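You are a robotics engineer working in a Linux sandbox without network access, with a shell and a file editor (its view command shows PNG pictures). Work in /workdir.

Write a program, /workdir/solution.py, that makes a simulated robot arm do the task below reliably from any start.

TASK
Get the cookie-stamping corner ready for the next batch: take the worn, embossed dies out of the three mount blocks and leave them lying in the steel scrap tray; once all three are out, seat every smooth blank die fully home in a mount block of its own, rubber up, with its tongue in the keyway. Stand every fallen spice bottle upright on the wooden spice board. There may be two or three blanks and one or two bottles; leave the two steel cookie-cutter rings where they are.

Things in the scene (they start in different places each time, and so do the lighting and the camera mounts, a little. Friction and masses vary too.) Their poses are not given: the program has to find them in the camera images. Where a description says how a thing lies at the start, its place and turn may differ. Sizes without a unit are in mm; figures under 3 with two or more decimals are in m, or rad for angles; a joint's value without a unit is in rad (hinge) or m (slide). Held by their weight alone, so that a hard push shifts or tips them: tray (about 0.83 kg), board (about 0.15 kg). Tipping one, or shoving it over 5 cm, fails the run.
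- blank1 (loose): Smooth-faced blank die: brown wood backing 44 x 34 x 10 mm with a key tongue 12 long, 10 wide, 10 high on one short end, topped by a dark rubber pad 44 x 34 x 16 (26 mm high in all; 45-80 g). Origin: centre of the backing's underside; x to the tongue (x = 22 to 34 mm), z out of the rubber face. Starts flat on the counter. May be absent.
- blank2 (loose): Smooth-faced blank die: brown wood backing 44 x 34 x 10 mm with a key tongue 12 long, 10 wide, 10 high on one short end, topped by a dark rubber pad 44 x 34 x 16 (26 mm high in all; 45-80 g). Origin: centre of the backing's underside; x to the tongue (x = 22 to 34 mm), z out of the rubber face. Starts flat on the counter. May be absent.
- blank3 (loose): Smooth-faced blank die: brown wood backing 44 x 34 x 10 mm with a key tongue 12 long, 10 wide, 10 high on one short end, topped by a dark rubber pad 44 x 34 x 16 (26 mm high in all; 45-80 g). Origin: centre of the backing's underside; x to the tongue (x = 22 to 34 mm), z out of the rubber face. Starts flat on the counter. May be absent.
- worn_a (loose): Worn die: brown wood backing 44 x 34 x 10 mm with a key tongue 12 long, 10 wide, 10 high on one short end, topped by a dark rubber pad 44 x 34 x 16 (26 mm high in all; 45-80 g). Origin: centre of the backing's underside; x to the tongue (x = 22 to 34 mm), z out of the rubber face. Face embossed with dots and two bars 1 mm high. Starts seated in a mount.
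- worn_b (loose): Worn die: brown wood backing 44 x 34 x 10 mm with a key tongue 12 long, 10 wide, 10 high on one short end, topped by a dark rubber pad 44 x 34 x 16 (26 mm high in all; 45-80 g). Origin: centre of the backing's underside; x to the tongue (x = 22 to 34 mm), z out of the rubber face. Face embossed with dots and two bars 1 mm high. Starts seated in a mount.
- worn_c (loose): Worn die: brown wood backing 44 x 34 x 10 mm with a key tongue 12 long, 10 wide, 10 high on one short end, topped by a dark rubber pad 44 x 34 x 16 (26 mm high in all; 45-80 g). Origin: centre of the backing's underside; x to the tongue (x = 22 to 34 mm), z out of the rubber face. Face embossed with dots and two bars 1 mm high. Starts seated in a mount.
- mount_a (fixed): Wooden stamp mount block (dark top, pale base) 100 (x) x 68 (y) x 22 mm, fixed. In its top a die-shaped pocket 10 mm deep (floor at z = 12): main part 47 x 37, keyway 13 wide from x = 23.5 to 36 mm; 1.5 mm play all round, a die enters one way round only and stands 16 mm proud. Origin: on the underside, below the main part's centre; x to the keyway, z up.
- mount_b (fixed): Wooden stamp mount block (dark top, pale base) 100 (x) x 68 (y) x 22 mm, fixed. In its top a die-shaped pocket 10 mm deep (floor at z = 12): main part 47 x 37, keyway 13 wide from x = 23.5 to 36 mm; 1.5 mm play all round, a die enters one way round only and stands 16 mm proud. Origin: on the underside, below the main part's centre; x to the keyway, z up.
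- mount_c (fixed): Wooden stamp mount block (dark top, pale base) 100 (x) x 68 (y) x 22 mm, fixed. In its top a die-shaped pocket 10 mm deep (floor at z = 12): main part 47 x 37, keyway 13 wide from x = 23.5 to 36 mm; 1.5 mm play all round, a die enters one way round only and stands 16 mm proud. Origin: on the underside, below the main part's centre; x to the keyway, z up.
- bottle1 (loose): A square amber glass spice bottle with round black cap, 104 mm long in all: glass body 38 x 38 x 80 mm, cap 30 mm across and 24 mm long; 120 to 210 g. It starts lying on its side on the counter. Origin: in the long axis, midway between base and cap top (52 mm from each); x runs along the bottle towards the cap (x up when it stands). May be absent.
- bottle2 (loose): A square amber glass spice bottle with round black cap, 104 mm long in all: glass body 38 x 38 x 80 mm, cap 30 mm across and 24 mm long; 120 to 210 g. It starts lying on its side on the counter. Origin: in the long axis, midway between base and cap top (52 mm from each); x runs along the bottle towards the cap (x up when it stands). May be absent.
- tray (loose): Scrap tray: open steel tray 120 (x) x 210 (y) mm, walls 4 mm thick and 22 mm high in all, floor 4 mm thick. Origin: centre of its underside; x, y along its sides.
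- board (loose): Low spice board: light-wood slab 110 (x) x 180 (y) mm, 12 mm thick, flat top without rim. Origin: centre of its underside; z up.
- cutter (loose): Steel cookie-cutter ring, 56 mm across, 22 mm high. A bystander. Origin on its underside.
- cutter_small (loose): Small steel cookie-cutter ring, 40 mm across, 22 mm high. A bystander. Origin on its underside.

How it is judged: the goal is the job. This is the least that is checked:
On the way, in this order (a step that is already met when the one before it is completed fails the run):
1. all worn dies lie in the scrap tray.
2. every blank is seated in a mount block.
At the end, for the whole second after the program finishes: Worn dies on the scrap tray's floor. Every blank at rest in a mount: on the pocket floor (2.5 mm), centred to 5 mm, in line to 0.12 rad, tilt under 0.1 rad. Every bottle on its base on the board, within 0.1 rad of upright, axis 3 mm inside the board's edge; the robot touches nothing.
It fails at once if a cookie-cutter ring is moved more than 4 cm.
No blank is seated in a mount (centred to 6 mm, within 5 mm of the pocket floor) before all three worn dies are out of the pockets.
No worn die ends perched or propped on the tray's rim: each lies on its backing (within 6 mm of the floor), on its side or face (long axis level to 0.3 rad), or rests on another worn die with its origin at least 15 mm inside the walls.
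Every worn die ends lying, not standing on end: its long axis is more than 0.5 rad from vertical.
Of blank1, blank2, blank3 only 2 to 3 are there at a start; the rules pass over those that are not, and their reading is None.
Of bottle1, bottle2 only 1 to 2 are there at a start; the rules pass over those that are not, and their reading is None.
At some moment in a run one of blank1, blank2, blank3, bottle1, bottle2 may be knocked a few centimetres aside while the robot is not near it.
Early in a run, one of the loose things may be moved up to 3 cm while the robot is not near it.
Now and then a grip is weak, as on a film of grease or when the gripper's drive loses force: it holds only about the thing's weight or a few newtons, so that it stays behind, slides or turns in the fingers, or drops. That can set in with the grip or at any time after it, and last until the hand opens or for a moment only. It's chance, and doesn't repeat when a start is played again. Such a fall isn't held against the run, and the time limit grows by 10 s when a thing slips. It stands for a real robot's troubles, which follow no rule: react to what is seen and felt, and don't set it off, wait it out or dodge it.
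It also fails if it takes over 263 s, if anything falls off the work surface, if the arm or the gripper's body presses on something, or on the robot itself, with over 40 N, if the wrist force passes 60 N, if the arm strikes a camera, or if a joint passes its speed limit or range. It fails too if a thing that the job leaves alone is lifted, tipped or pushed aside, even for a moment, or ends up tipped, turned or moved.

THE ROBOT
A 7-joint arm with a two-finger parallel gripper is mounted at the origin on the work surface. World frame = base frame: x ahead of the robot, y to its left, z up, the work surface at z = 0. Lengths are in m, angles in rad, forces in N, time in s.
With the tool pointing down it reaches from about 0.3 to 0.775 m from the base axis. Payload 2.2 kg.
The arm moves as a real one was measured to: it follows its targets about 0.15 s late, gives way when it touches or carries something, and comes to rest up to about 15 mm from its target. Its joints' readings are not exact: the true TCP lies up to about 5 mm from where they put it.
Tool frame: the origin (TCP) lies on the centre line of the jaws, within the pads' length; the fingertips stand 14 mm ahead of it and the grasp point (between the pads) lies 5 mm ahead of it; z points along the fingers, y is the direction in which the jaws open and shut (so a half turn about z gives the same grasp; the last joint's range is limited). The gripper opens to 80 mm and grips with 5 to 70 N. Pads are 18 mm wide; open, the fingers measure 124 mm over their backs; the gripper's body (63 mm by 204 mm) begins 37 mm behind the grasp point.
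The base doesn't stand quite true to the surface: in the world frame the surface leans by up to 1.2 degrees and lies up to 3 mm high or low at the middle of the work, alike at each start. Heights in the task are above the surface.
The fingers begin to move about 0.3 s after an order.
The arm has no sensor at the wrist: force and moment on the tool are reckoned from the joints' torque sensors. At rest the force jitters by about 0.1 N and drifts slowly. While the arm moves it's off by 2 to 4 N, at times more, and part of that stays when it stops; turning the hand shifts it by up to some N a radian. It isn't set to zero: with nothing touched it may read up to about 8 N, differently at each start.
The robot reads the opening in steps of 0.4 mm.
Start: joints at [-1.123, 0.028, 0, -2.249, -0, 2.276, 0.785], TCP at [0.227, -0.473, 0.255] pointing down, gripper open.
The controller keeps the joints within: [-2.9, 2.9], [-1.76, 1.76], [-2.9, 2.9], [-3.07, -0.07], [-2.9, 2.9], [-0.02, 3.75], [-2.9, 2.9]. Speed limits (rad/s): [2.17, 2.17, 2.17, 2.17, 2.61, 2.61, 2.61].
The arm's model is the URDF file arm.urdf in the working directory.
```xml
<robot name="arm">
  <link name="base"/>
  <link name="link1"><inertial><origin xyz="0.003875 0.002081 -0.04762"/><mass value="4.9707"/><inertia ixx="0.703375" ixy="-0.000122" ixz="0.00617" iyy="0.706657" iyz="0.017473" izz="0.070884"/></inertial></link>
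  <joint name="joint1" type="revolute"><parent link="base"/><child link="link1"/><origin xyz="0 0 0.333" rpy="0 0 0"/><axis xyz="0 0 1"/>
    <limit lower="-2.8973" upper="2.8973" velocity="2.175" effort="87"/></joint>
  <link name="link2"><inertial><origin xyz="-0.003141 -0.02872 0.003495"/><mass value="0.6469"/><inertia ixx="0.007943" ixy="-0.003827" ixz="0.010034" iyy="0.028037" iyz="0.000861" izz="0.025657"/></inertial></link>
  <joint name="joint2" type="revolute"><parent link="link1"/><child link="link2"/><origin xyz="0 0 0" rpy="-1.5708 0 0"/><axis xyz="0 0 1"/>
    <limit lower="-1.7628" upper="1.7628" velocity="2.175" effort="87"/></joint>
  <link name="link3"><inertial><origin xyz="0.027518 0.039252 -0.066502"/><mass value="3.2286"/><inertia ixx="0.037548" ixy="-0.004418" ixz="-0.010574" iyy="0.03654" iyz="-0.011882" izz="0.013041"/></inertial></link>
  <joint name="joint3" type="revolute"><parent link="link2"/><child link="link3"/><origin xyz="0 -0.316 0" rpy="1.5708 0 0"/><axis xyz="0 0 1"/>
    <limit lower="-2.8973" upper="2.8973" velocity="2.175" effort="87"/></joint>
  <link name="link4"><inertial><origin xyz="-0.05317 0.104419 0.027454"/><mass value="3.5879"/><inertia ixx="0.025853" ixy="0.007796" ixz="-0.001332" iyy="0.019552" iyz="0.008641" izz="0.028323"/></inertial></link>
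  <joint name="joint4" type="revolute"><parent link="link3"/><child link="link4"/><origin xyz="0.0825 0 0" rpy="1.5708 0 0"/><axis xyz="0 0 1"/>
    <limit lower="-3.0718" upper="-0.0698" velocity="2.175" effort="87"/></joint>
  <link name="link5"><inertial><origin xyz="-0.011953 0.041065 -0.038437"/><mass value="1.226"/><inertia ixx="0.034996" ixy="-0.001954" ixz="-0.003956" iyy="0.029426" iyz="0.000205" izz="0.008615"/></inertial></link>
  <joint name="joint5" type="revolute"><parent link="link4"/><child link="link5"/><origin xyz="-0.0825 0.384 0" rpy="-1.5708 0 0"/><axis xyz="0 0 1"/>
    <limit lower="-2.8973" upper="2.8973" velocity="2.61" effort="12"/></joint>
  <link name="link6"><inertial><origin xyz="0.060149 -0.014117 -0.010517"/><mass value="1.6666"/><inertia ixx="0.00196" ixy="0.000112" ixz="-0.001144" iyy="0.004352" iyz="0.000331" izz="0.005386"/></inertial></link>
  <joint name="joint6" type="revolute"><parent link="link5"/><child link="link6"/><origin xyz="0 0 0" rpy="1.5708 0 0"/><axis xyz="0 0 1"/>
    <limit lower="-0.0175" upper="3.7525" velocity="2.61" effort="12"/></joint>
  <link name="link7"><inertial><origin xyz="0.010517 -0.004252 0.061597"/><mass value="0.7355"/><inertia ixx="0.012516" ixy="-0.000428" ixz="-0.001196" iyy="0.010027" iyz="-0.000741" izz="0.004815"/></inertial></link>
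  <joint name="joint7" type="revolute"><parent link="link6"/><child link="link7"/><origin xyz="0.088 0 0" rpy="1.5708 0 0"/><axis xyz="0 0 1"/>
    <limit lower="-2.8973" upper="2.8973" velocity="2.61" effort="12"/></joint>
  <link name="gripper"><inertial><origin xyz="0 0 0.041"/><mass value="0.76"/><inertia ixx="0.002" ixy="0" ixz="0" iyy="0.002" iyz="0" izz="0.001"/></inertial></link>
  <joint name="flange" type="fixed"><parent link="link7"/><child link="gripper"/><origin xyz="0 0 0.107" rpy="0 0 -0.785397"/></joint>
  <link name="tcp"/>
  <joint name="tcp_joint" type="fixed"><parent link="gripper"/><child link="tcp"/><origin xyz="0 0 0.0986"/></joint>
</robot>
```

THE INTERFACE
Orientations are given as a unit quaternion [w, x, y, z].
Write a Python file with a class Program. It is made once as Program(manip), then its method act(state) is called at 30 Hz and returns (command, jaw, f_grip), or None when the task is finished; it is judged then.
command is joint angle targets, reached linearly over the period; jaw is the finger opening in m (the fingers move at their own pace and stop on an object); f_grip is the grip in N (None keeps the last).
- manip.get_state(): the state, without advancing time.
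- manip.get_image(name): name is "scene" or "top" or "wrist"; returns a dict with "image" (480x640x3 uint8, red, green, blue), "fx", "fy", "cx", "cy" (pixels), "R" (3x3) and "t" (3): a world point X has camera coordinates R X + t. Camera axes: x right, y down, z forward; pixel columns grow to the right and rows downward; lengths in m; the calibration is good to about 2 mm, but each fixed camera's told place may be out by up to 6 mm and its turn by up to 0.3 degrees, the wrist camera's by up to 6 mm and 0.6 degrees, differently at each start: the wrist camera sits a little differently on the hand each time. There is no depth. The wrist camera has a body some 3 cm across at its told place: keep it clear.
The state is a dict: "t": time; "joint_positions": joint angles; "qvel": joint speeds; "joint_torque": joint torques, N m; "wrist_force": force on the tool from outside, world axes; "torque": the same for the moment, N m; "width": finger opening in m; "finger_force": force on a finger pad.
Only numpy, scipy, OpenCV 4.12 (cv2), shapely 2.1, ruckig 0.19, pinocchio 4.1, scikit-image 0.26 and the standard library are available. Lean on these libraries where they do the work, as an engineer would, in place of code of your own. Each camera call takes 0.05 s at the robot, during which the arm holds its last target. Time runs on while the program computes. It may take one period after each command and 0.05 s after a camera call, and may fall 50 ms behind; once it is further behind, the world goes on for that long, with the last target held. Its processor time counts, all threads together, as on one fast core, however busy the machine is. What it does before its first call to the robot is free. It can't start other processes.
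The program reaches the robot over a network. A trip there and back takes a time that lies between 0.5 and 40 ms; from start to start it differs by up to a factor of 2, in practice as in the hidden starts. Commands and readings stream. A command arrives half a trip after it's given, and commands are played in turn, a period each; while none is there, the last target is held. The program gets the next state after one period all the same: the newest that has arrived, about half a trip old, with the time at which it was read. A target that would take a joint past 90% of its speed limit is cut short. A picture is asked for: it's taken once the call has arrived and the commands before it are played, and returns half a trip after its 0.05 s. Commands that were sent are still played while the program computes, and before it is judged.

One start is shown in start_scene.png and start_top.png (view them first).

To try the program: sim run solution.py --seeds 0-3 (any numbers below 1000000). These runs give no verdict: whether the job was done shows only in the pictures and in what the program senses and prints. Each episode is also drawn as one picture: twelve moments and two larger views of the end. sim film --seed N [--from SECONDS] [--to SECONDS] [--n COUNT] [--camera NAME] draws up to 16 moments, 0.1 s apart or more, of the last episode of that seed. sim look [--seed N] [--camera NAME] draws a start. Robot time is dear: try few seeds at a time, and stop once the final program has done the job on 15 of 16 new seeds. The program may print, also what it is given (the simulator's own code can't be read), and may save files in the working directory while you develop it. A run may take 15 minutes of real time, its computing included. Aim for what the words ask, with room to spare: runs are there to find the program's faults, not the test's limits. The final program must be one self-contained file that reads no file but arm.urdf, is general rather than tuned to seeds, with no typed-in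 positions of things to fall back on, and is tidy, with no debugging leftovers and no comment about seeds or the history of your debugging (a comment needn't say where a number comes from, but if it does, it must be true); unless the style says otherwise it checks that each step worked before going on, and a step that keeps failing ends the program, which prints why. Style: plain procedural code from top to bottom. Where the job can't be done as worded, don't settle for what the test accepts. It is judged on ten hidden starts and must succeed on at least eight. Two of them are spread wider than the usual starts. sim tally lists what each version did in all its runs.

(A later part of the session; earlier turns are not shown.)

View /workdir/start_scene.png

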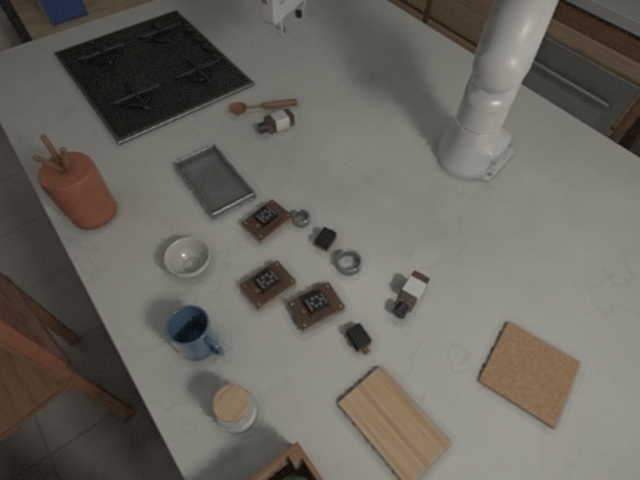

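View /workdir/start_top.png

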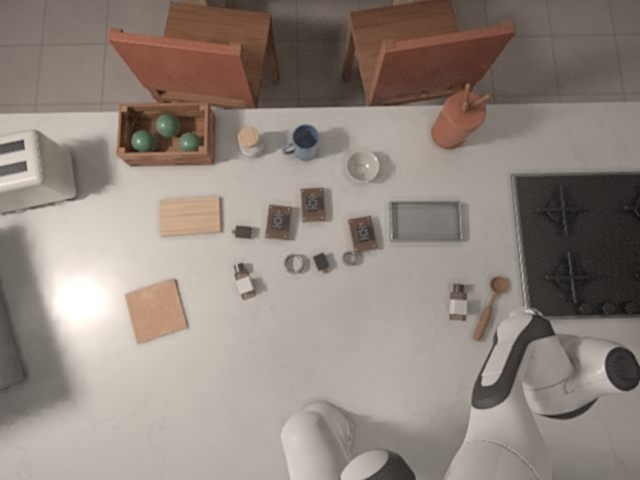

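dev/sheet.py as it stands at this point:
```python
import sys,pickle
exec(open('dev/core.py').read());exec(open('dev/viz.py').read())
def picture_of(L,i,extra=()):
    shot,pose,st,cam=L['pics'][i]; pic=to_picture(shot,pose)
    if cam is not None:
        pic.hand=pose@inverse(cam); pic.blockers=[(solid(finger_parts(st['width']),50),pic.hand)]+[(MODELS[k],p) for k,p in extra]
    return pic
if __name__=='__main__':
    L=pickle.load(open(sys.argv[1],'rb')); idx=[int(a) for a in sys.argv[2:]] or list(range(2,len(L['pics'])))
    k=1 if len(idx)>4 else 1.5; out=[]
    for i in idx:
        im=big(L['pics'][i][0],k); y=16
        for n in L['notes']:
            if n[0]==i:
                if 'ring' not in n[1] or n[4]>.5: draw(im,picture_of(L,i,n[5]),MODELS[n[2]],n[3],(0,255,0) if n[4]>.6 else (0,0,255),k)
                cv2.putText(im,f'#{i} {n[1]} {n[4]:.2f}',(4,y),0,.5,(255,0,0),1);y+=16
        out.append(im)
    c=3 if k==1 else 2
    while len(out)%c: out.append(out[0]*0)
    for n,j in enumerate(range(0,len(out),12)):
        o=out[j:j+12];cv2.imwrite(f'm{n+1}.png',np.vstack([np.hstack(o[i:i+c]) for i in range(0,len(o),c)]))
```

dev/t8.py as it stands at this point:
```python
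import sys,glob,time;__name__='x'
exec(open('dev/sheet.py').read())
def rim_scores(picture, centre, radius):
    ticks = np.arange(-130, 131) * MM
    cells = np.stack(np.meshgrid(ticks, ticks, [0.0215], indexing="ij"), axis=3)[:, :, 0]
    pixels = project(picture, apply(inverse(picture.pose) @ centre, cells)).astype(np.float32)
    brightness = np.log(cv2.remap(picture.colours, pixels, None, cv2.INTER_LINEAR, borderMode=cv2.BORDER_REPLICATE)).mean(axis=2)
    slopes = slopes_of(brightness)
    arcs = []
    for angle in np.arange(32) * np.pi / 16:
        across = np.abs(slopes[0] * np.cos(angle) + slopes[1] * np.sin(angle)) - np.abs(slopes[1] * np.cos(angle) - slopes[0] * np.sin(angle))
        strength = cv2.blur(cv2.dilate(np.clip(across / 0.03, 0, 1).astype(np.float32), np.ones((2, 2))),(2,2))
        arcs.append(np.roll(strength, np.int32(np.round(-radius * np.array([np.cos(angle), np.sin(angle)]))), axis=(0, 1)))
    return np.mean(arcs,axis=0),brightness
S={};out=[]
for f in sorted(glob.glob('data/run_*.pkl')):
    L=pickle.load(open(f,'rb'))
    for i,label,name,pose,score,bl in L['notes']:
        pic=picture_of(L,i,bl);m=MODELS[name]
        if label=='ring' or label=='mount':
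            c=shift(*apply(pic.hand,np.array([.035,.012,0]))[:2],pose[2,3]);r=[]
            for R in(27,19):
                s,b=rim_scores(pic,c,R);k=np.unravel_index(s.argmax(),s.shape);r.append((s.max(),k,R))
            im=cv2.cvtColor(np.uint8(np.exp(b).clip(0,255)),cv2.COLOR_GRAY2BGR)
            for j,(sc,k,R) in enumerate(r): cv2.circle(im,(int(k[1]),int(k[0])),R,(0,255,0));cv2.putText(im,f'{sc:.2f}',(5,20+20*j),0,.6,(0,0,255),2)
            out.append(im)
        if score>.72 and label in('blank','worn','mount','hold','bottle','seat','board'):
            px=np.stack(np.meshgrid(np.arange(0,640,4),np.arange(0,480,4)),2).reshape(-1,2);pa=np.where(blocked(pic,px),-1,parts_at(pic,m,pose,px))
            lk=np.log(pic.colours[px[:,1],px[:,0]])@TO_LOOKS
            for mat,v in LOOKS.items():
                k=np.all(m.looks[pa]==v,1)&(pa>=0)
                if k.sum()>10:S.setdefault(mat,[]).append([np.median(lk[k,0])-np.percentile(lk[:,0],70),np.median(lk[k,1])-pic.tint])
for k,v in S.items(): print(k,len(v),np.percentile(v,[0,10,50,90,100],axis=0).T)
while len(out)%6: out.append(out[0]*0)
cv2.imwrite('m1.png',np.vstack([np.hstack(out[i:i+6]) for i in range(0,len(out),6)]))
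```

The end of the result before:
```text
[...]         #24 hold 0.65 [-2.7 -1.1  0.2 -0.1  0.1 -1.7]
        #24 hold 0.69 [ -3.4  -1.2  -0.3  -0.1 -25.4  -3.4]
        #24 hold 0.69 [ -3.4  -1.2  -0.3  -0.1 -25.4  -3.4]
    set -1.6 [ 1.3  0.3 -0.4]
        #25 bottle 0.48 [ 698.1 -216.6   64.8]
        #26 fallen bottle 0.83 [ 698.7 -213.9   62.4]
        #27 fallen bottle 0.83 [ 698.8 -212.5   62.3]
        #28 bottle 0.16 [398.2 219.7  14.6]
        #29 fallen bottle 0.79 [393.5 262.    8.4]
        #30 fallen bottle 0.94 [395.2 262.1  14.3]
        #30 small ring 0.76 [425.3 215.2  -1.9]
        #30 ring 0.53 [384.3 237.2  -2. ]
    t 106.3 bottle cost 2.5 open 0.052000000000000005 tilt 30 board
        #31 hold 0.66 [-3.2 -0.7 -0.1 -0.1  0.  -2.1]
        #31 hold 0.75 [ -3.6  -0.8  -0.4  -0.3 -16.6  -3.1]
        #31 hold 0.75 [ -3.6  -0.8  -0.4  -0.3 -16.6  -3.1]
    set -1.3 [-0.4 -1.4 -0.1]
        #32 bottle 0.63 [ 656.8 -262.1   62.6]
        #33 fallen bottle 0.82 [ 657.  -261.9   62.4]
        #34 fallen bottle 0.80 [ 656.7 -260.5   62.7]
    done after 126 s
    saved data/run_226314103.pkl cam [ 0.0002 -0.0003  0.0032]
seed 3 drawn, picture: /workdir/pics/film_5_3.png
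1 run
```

```bash
cd /workdir; python dev/sheet.py data/run_226314103.pkl 2 18 19 23 24 25 27 28 30 31 32 34
```

View /workdir/m1.png

View /workdir/pics/film_5_3.png

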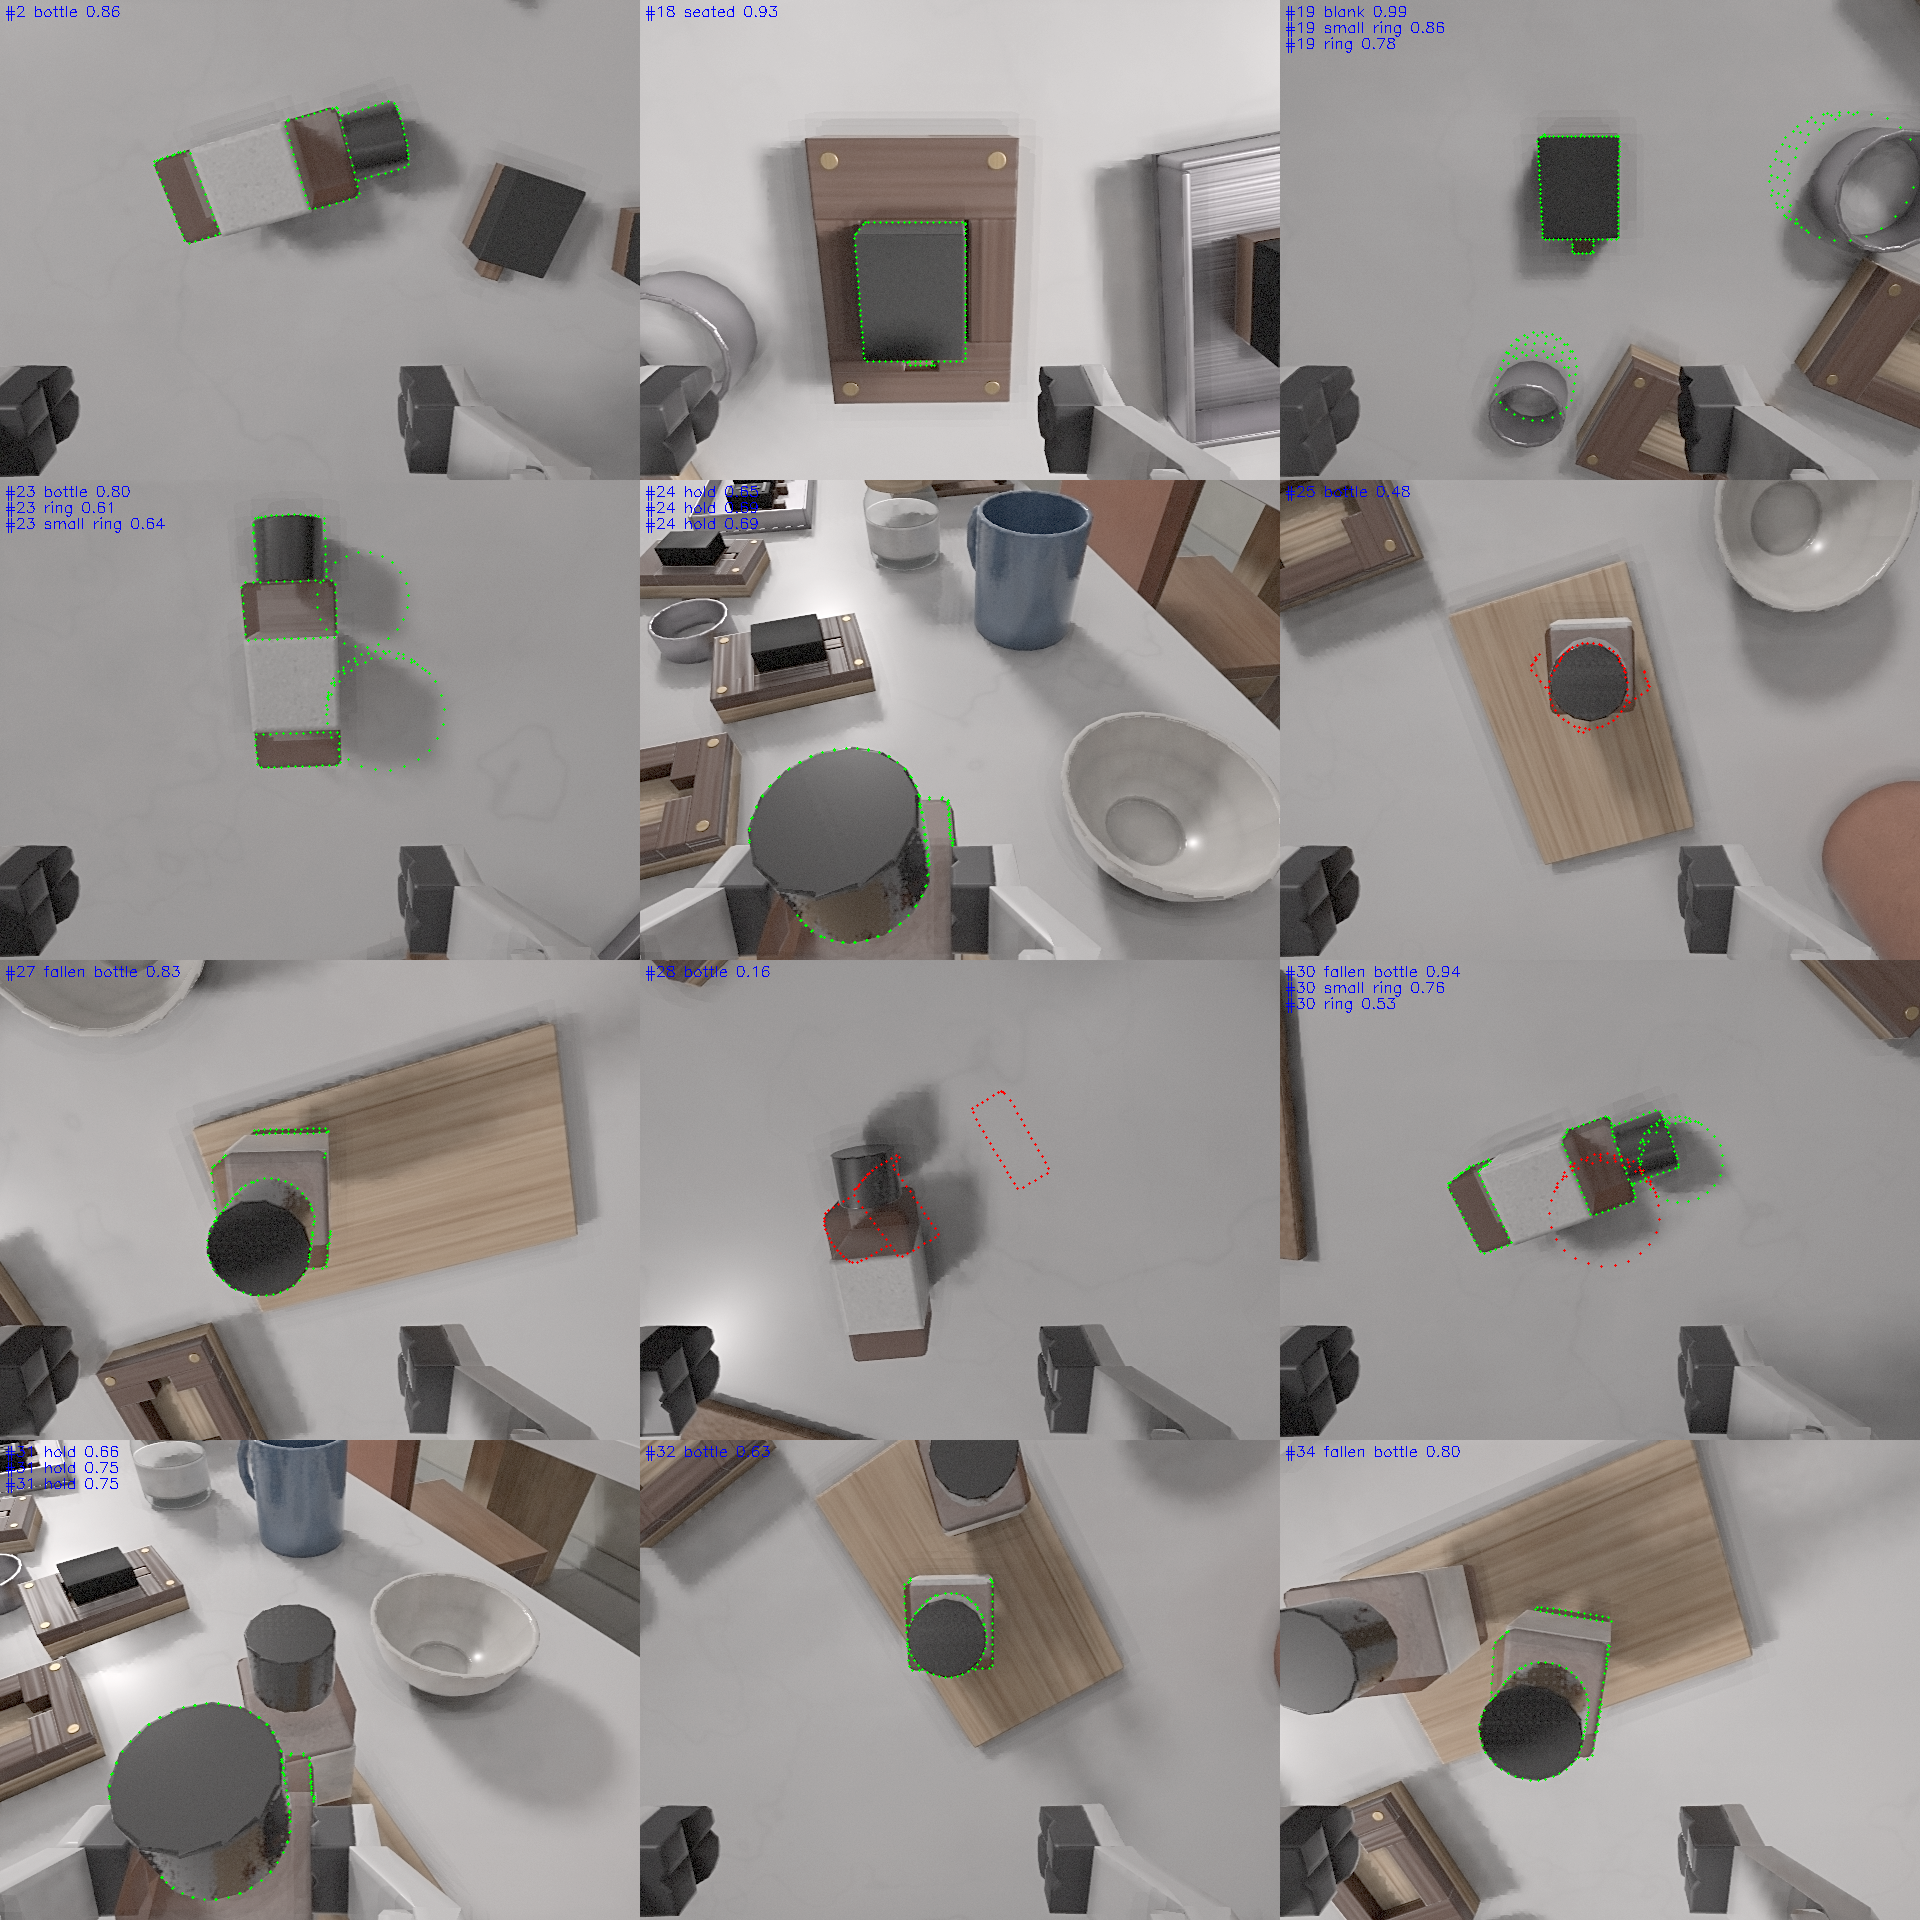

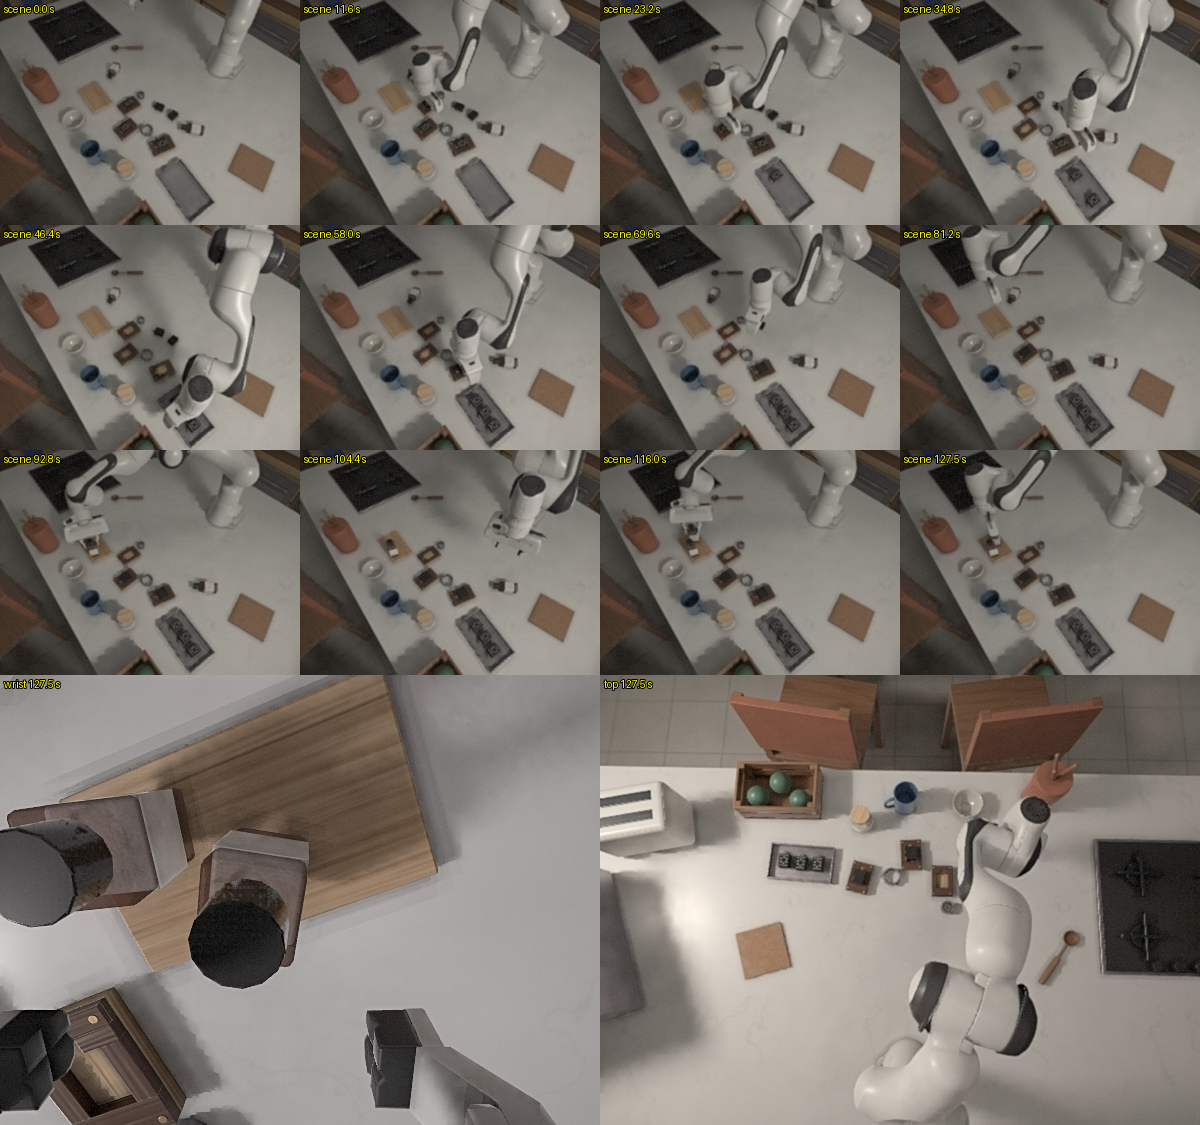

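```bash
cd /workdir; cat > dev/t9.py <<'EOF'
import sys,glob,time;__name__='x'
exec(open('dev/sheet.py').read())
L=pickle.load(open('data/run_226314103.pkl','rb'));N={(n[0],n[1]):n for n in L['notes']}
for sides,ph,r in((20,0,15),(12,0,15),(12,15,15),(14,0,15),(16,0,15),(16,11.25,15),(12,0,15.3),(12,15,15.3)):
    c=apply(turn(X,np.radians(ph)),disc("cap", r, (27.7, 52), sides=sides)[1][:, ::-1])
    m=solid([block("amber", (-51.7, 27.7), (-18.6, 18.6), (-18.6, 18.6)),block("label", (-35.5, 5.5), (-19.2, 19.2), (-19.2, 19.2)),("cap",c)],3);a=against_anything(m);o=f'{sides} {ph} {r}: '
    for i in(24,31):
        pic=picture_of(L,i);H=pic.hand;p,s=fit(pic,a,N[i,'hold'][3],np.array([0.003, 0.0015, 0.003, 0.002, .08, 0.01]),frame=H);o+=f'{s:.2f} {(inverse(H)@p)[:3,3]*1e3} {np.arctan2(*(inverse(H)@p)[[2,0],0]):.3f}| '
    for i in(27,34): o+=f"{fit(picture_of(L,i),a,N[i,'fallen bottle'][3],ON_THE_LEVEL)[1]:.2f} "
    print(o)
def rims(picture,centre,h,thr):
    ticks = np.arange(-130, 131) * MM
    cells = apply(centre, np.stack(np.meshgrid(ticks, ticks, [h], indexing="ij"), axis=3)[:, :, 0])
    pixels = project(picture, apply(inverse(picture.pose), cells)).astype(np.float32)
    b=np.log(cv2.remap(picture.colours, pixels, None, cv2.INTER_LINEAR, borderMode=cv2.BORDER_REPLICATE)).mean(axis=2);slopes = slopes_of(b)
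    clear = np.ones((480, 640), np.uint8)
    for model, pose in picture.blockers:
        for corners in model.parts:
            cv2.fillConvexPoly(clear, cv2.convexHull(np.int32(project(picture, apply(inverse(picture.pose) @ pose, corners)))), 0)
    clear = cv2.remap(cv2.erode(clear, np.ones((7, 7))), pixels, None, cv2.INTER_NEAREST) > 0
    S={27:0,19:0}
    for angle in np.arange(32) * np.pi / 16:
        c, s = np.cos(angle), np.sin(angle)
        radial = np.abs(slopes[0] * c + slopes[1] * s) - 1.5 * np.abs(slopes[1] * c - slopes[0] * s)
        strength = np.where(clear, cv2.dilate(np.clip((radial-.01) / thr, 0, 1), np.ones((3, 3))), 0.4)
        for R in S: S[R]+=np.roll(strength, (round(-R * c), round(-R * s)), axis=(0, 1)) / 32
    return S,b,clear
out=[]
for f in sorted(glob.glob('data/run_*.pkl')):
    L=pickle.load(open(f,'rb'))
    for i,label,name,pose,score,bl in L['notes']:
        if label in('blank','bottle','mount','fallen bottle') and score>.7 or label=='blank' and score<.4:
            own=[(name,pose)] if score>.7 else []
            pic=picture_of(L,i,own+[(k,p) for k,p in L['world'] if k in('mount','tray','board')]);c=shift(*apply(pic.hand,np.array([.035,.012,0]))[:2],-.002)
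            A,b,clear=rims(pic,c,.0215,.035);B,_,_=rims(pic,c,0,.02)
            im=cv2.cvtColor(np.uint8(np.exp(b).clip(0,255)),cv2.COLOR_GRAY2BGR)
            for j,R in enumerate(A):
                s=cv2.GaussianBlur(.7*A[R]+.3*B[R],(0,0),.8)*clear*(np.abs(np.mgrid[-130:131, -130:131]).max(axis=0) < 103);k=np.unravel_index(s.argmax(),s.shape)
                cv2.circle(im,(int(k[1]),int(k[0])),R,(0,255,0) if s[k]>.7 else (0,0,255));cv2.putText(im,f'{s[k]:.2f}',(5,20+20*j),0,.6,(0,0,255),2)
            out.append(im)
while len(out)%7: out.append(out[0]*0)
cv2.imwrite('m1.png',np.vstack([np.hstack(out[i:i+7]) for i in range(0,len(out),7)]))
EOF
python dev/t9.py
```

View /workdir/m1.png

```text
20 0 15: 0.70 [-18.19  -1.24  17.48] -0.491| 0.78 [-16.68  -0.73  17.17] -0.501| 0.79 0.79 
12 0 15: 0.65 [-17.82  -1.03  16.64] -0.485| 0.68 [-16.31  -0.49  16.33] -0.494| 0.77 0.80 
12 15 15: 0.53 [-17.57  -0.89  16.34] -0.490| 0.66 [-16.16  -0.52  16.18] -0.501| 0.75 0.81 
14 0 15: 0.62 [-17.92  -1.01  16.88] -0.487| 0.71 [-16.54  -0.6   16.73] -0.496| 0.76 0.82 
16 0 15: 0.65 [-18.13  -1.22  17.3 ] -0.487| 0.67 [-16.41  -0.62  16.87] -0.503| 0.77 0.80 
16 11.25 15: 0.63 [-18.09  -1.13  17.17] -0.486| 0.73 [-16.47  -0.6   16.71] -0.499| 0.75 0.80 
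12 0 15.3: 0.62 [-18.31  -1.23  17.56] -0.486| 0.71 [-16.83  -0.7   17.36] -0.498| 0.78 0.71 
12 15 15.3: 0.54 [-18.15  -1.19  17.46] -0.493| 0.70 [-16.7   -0.71  17.12] -0.502| 0.75 0.78
```

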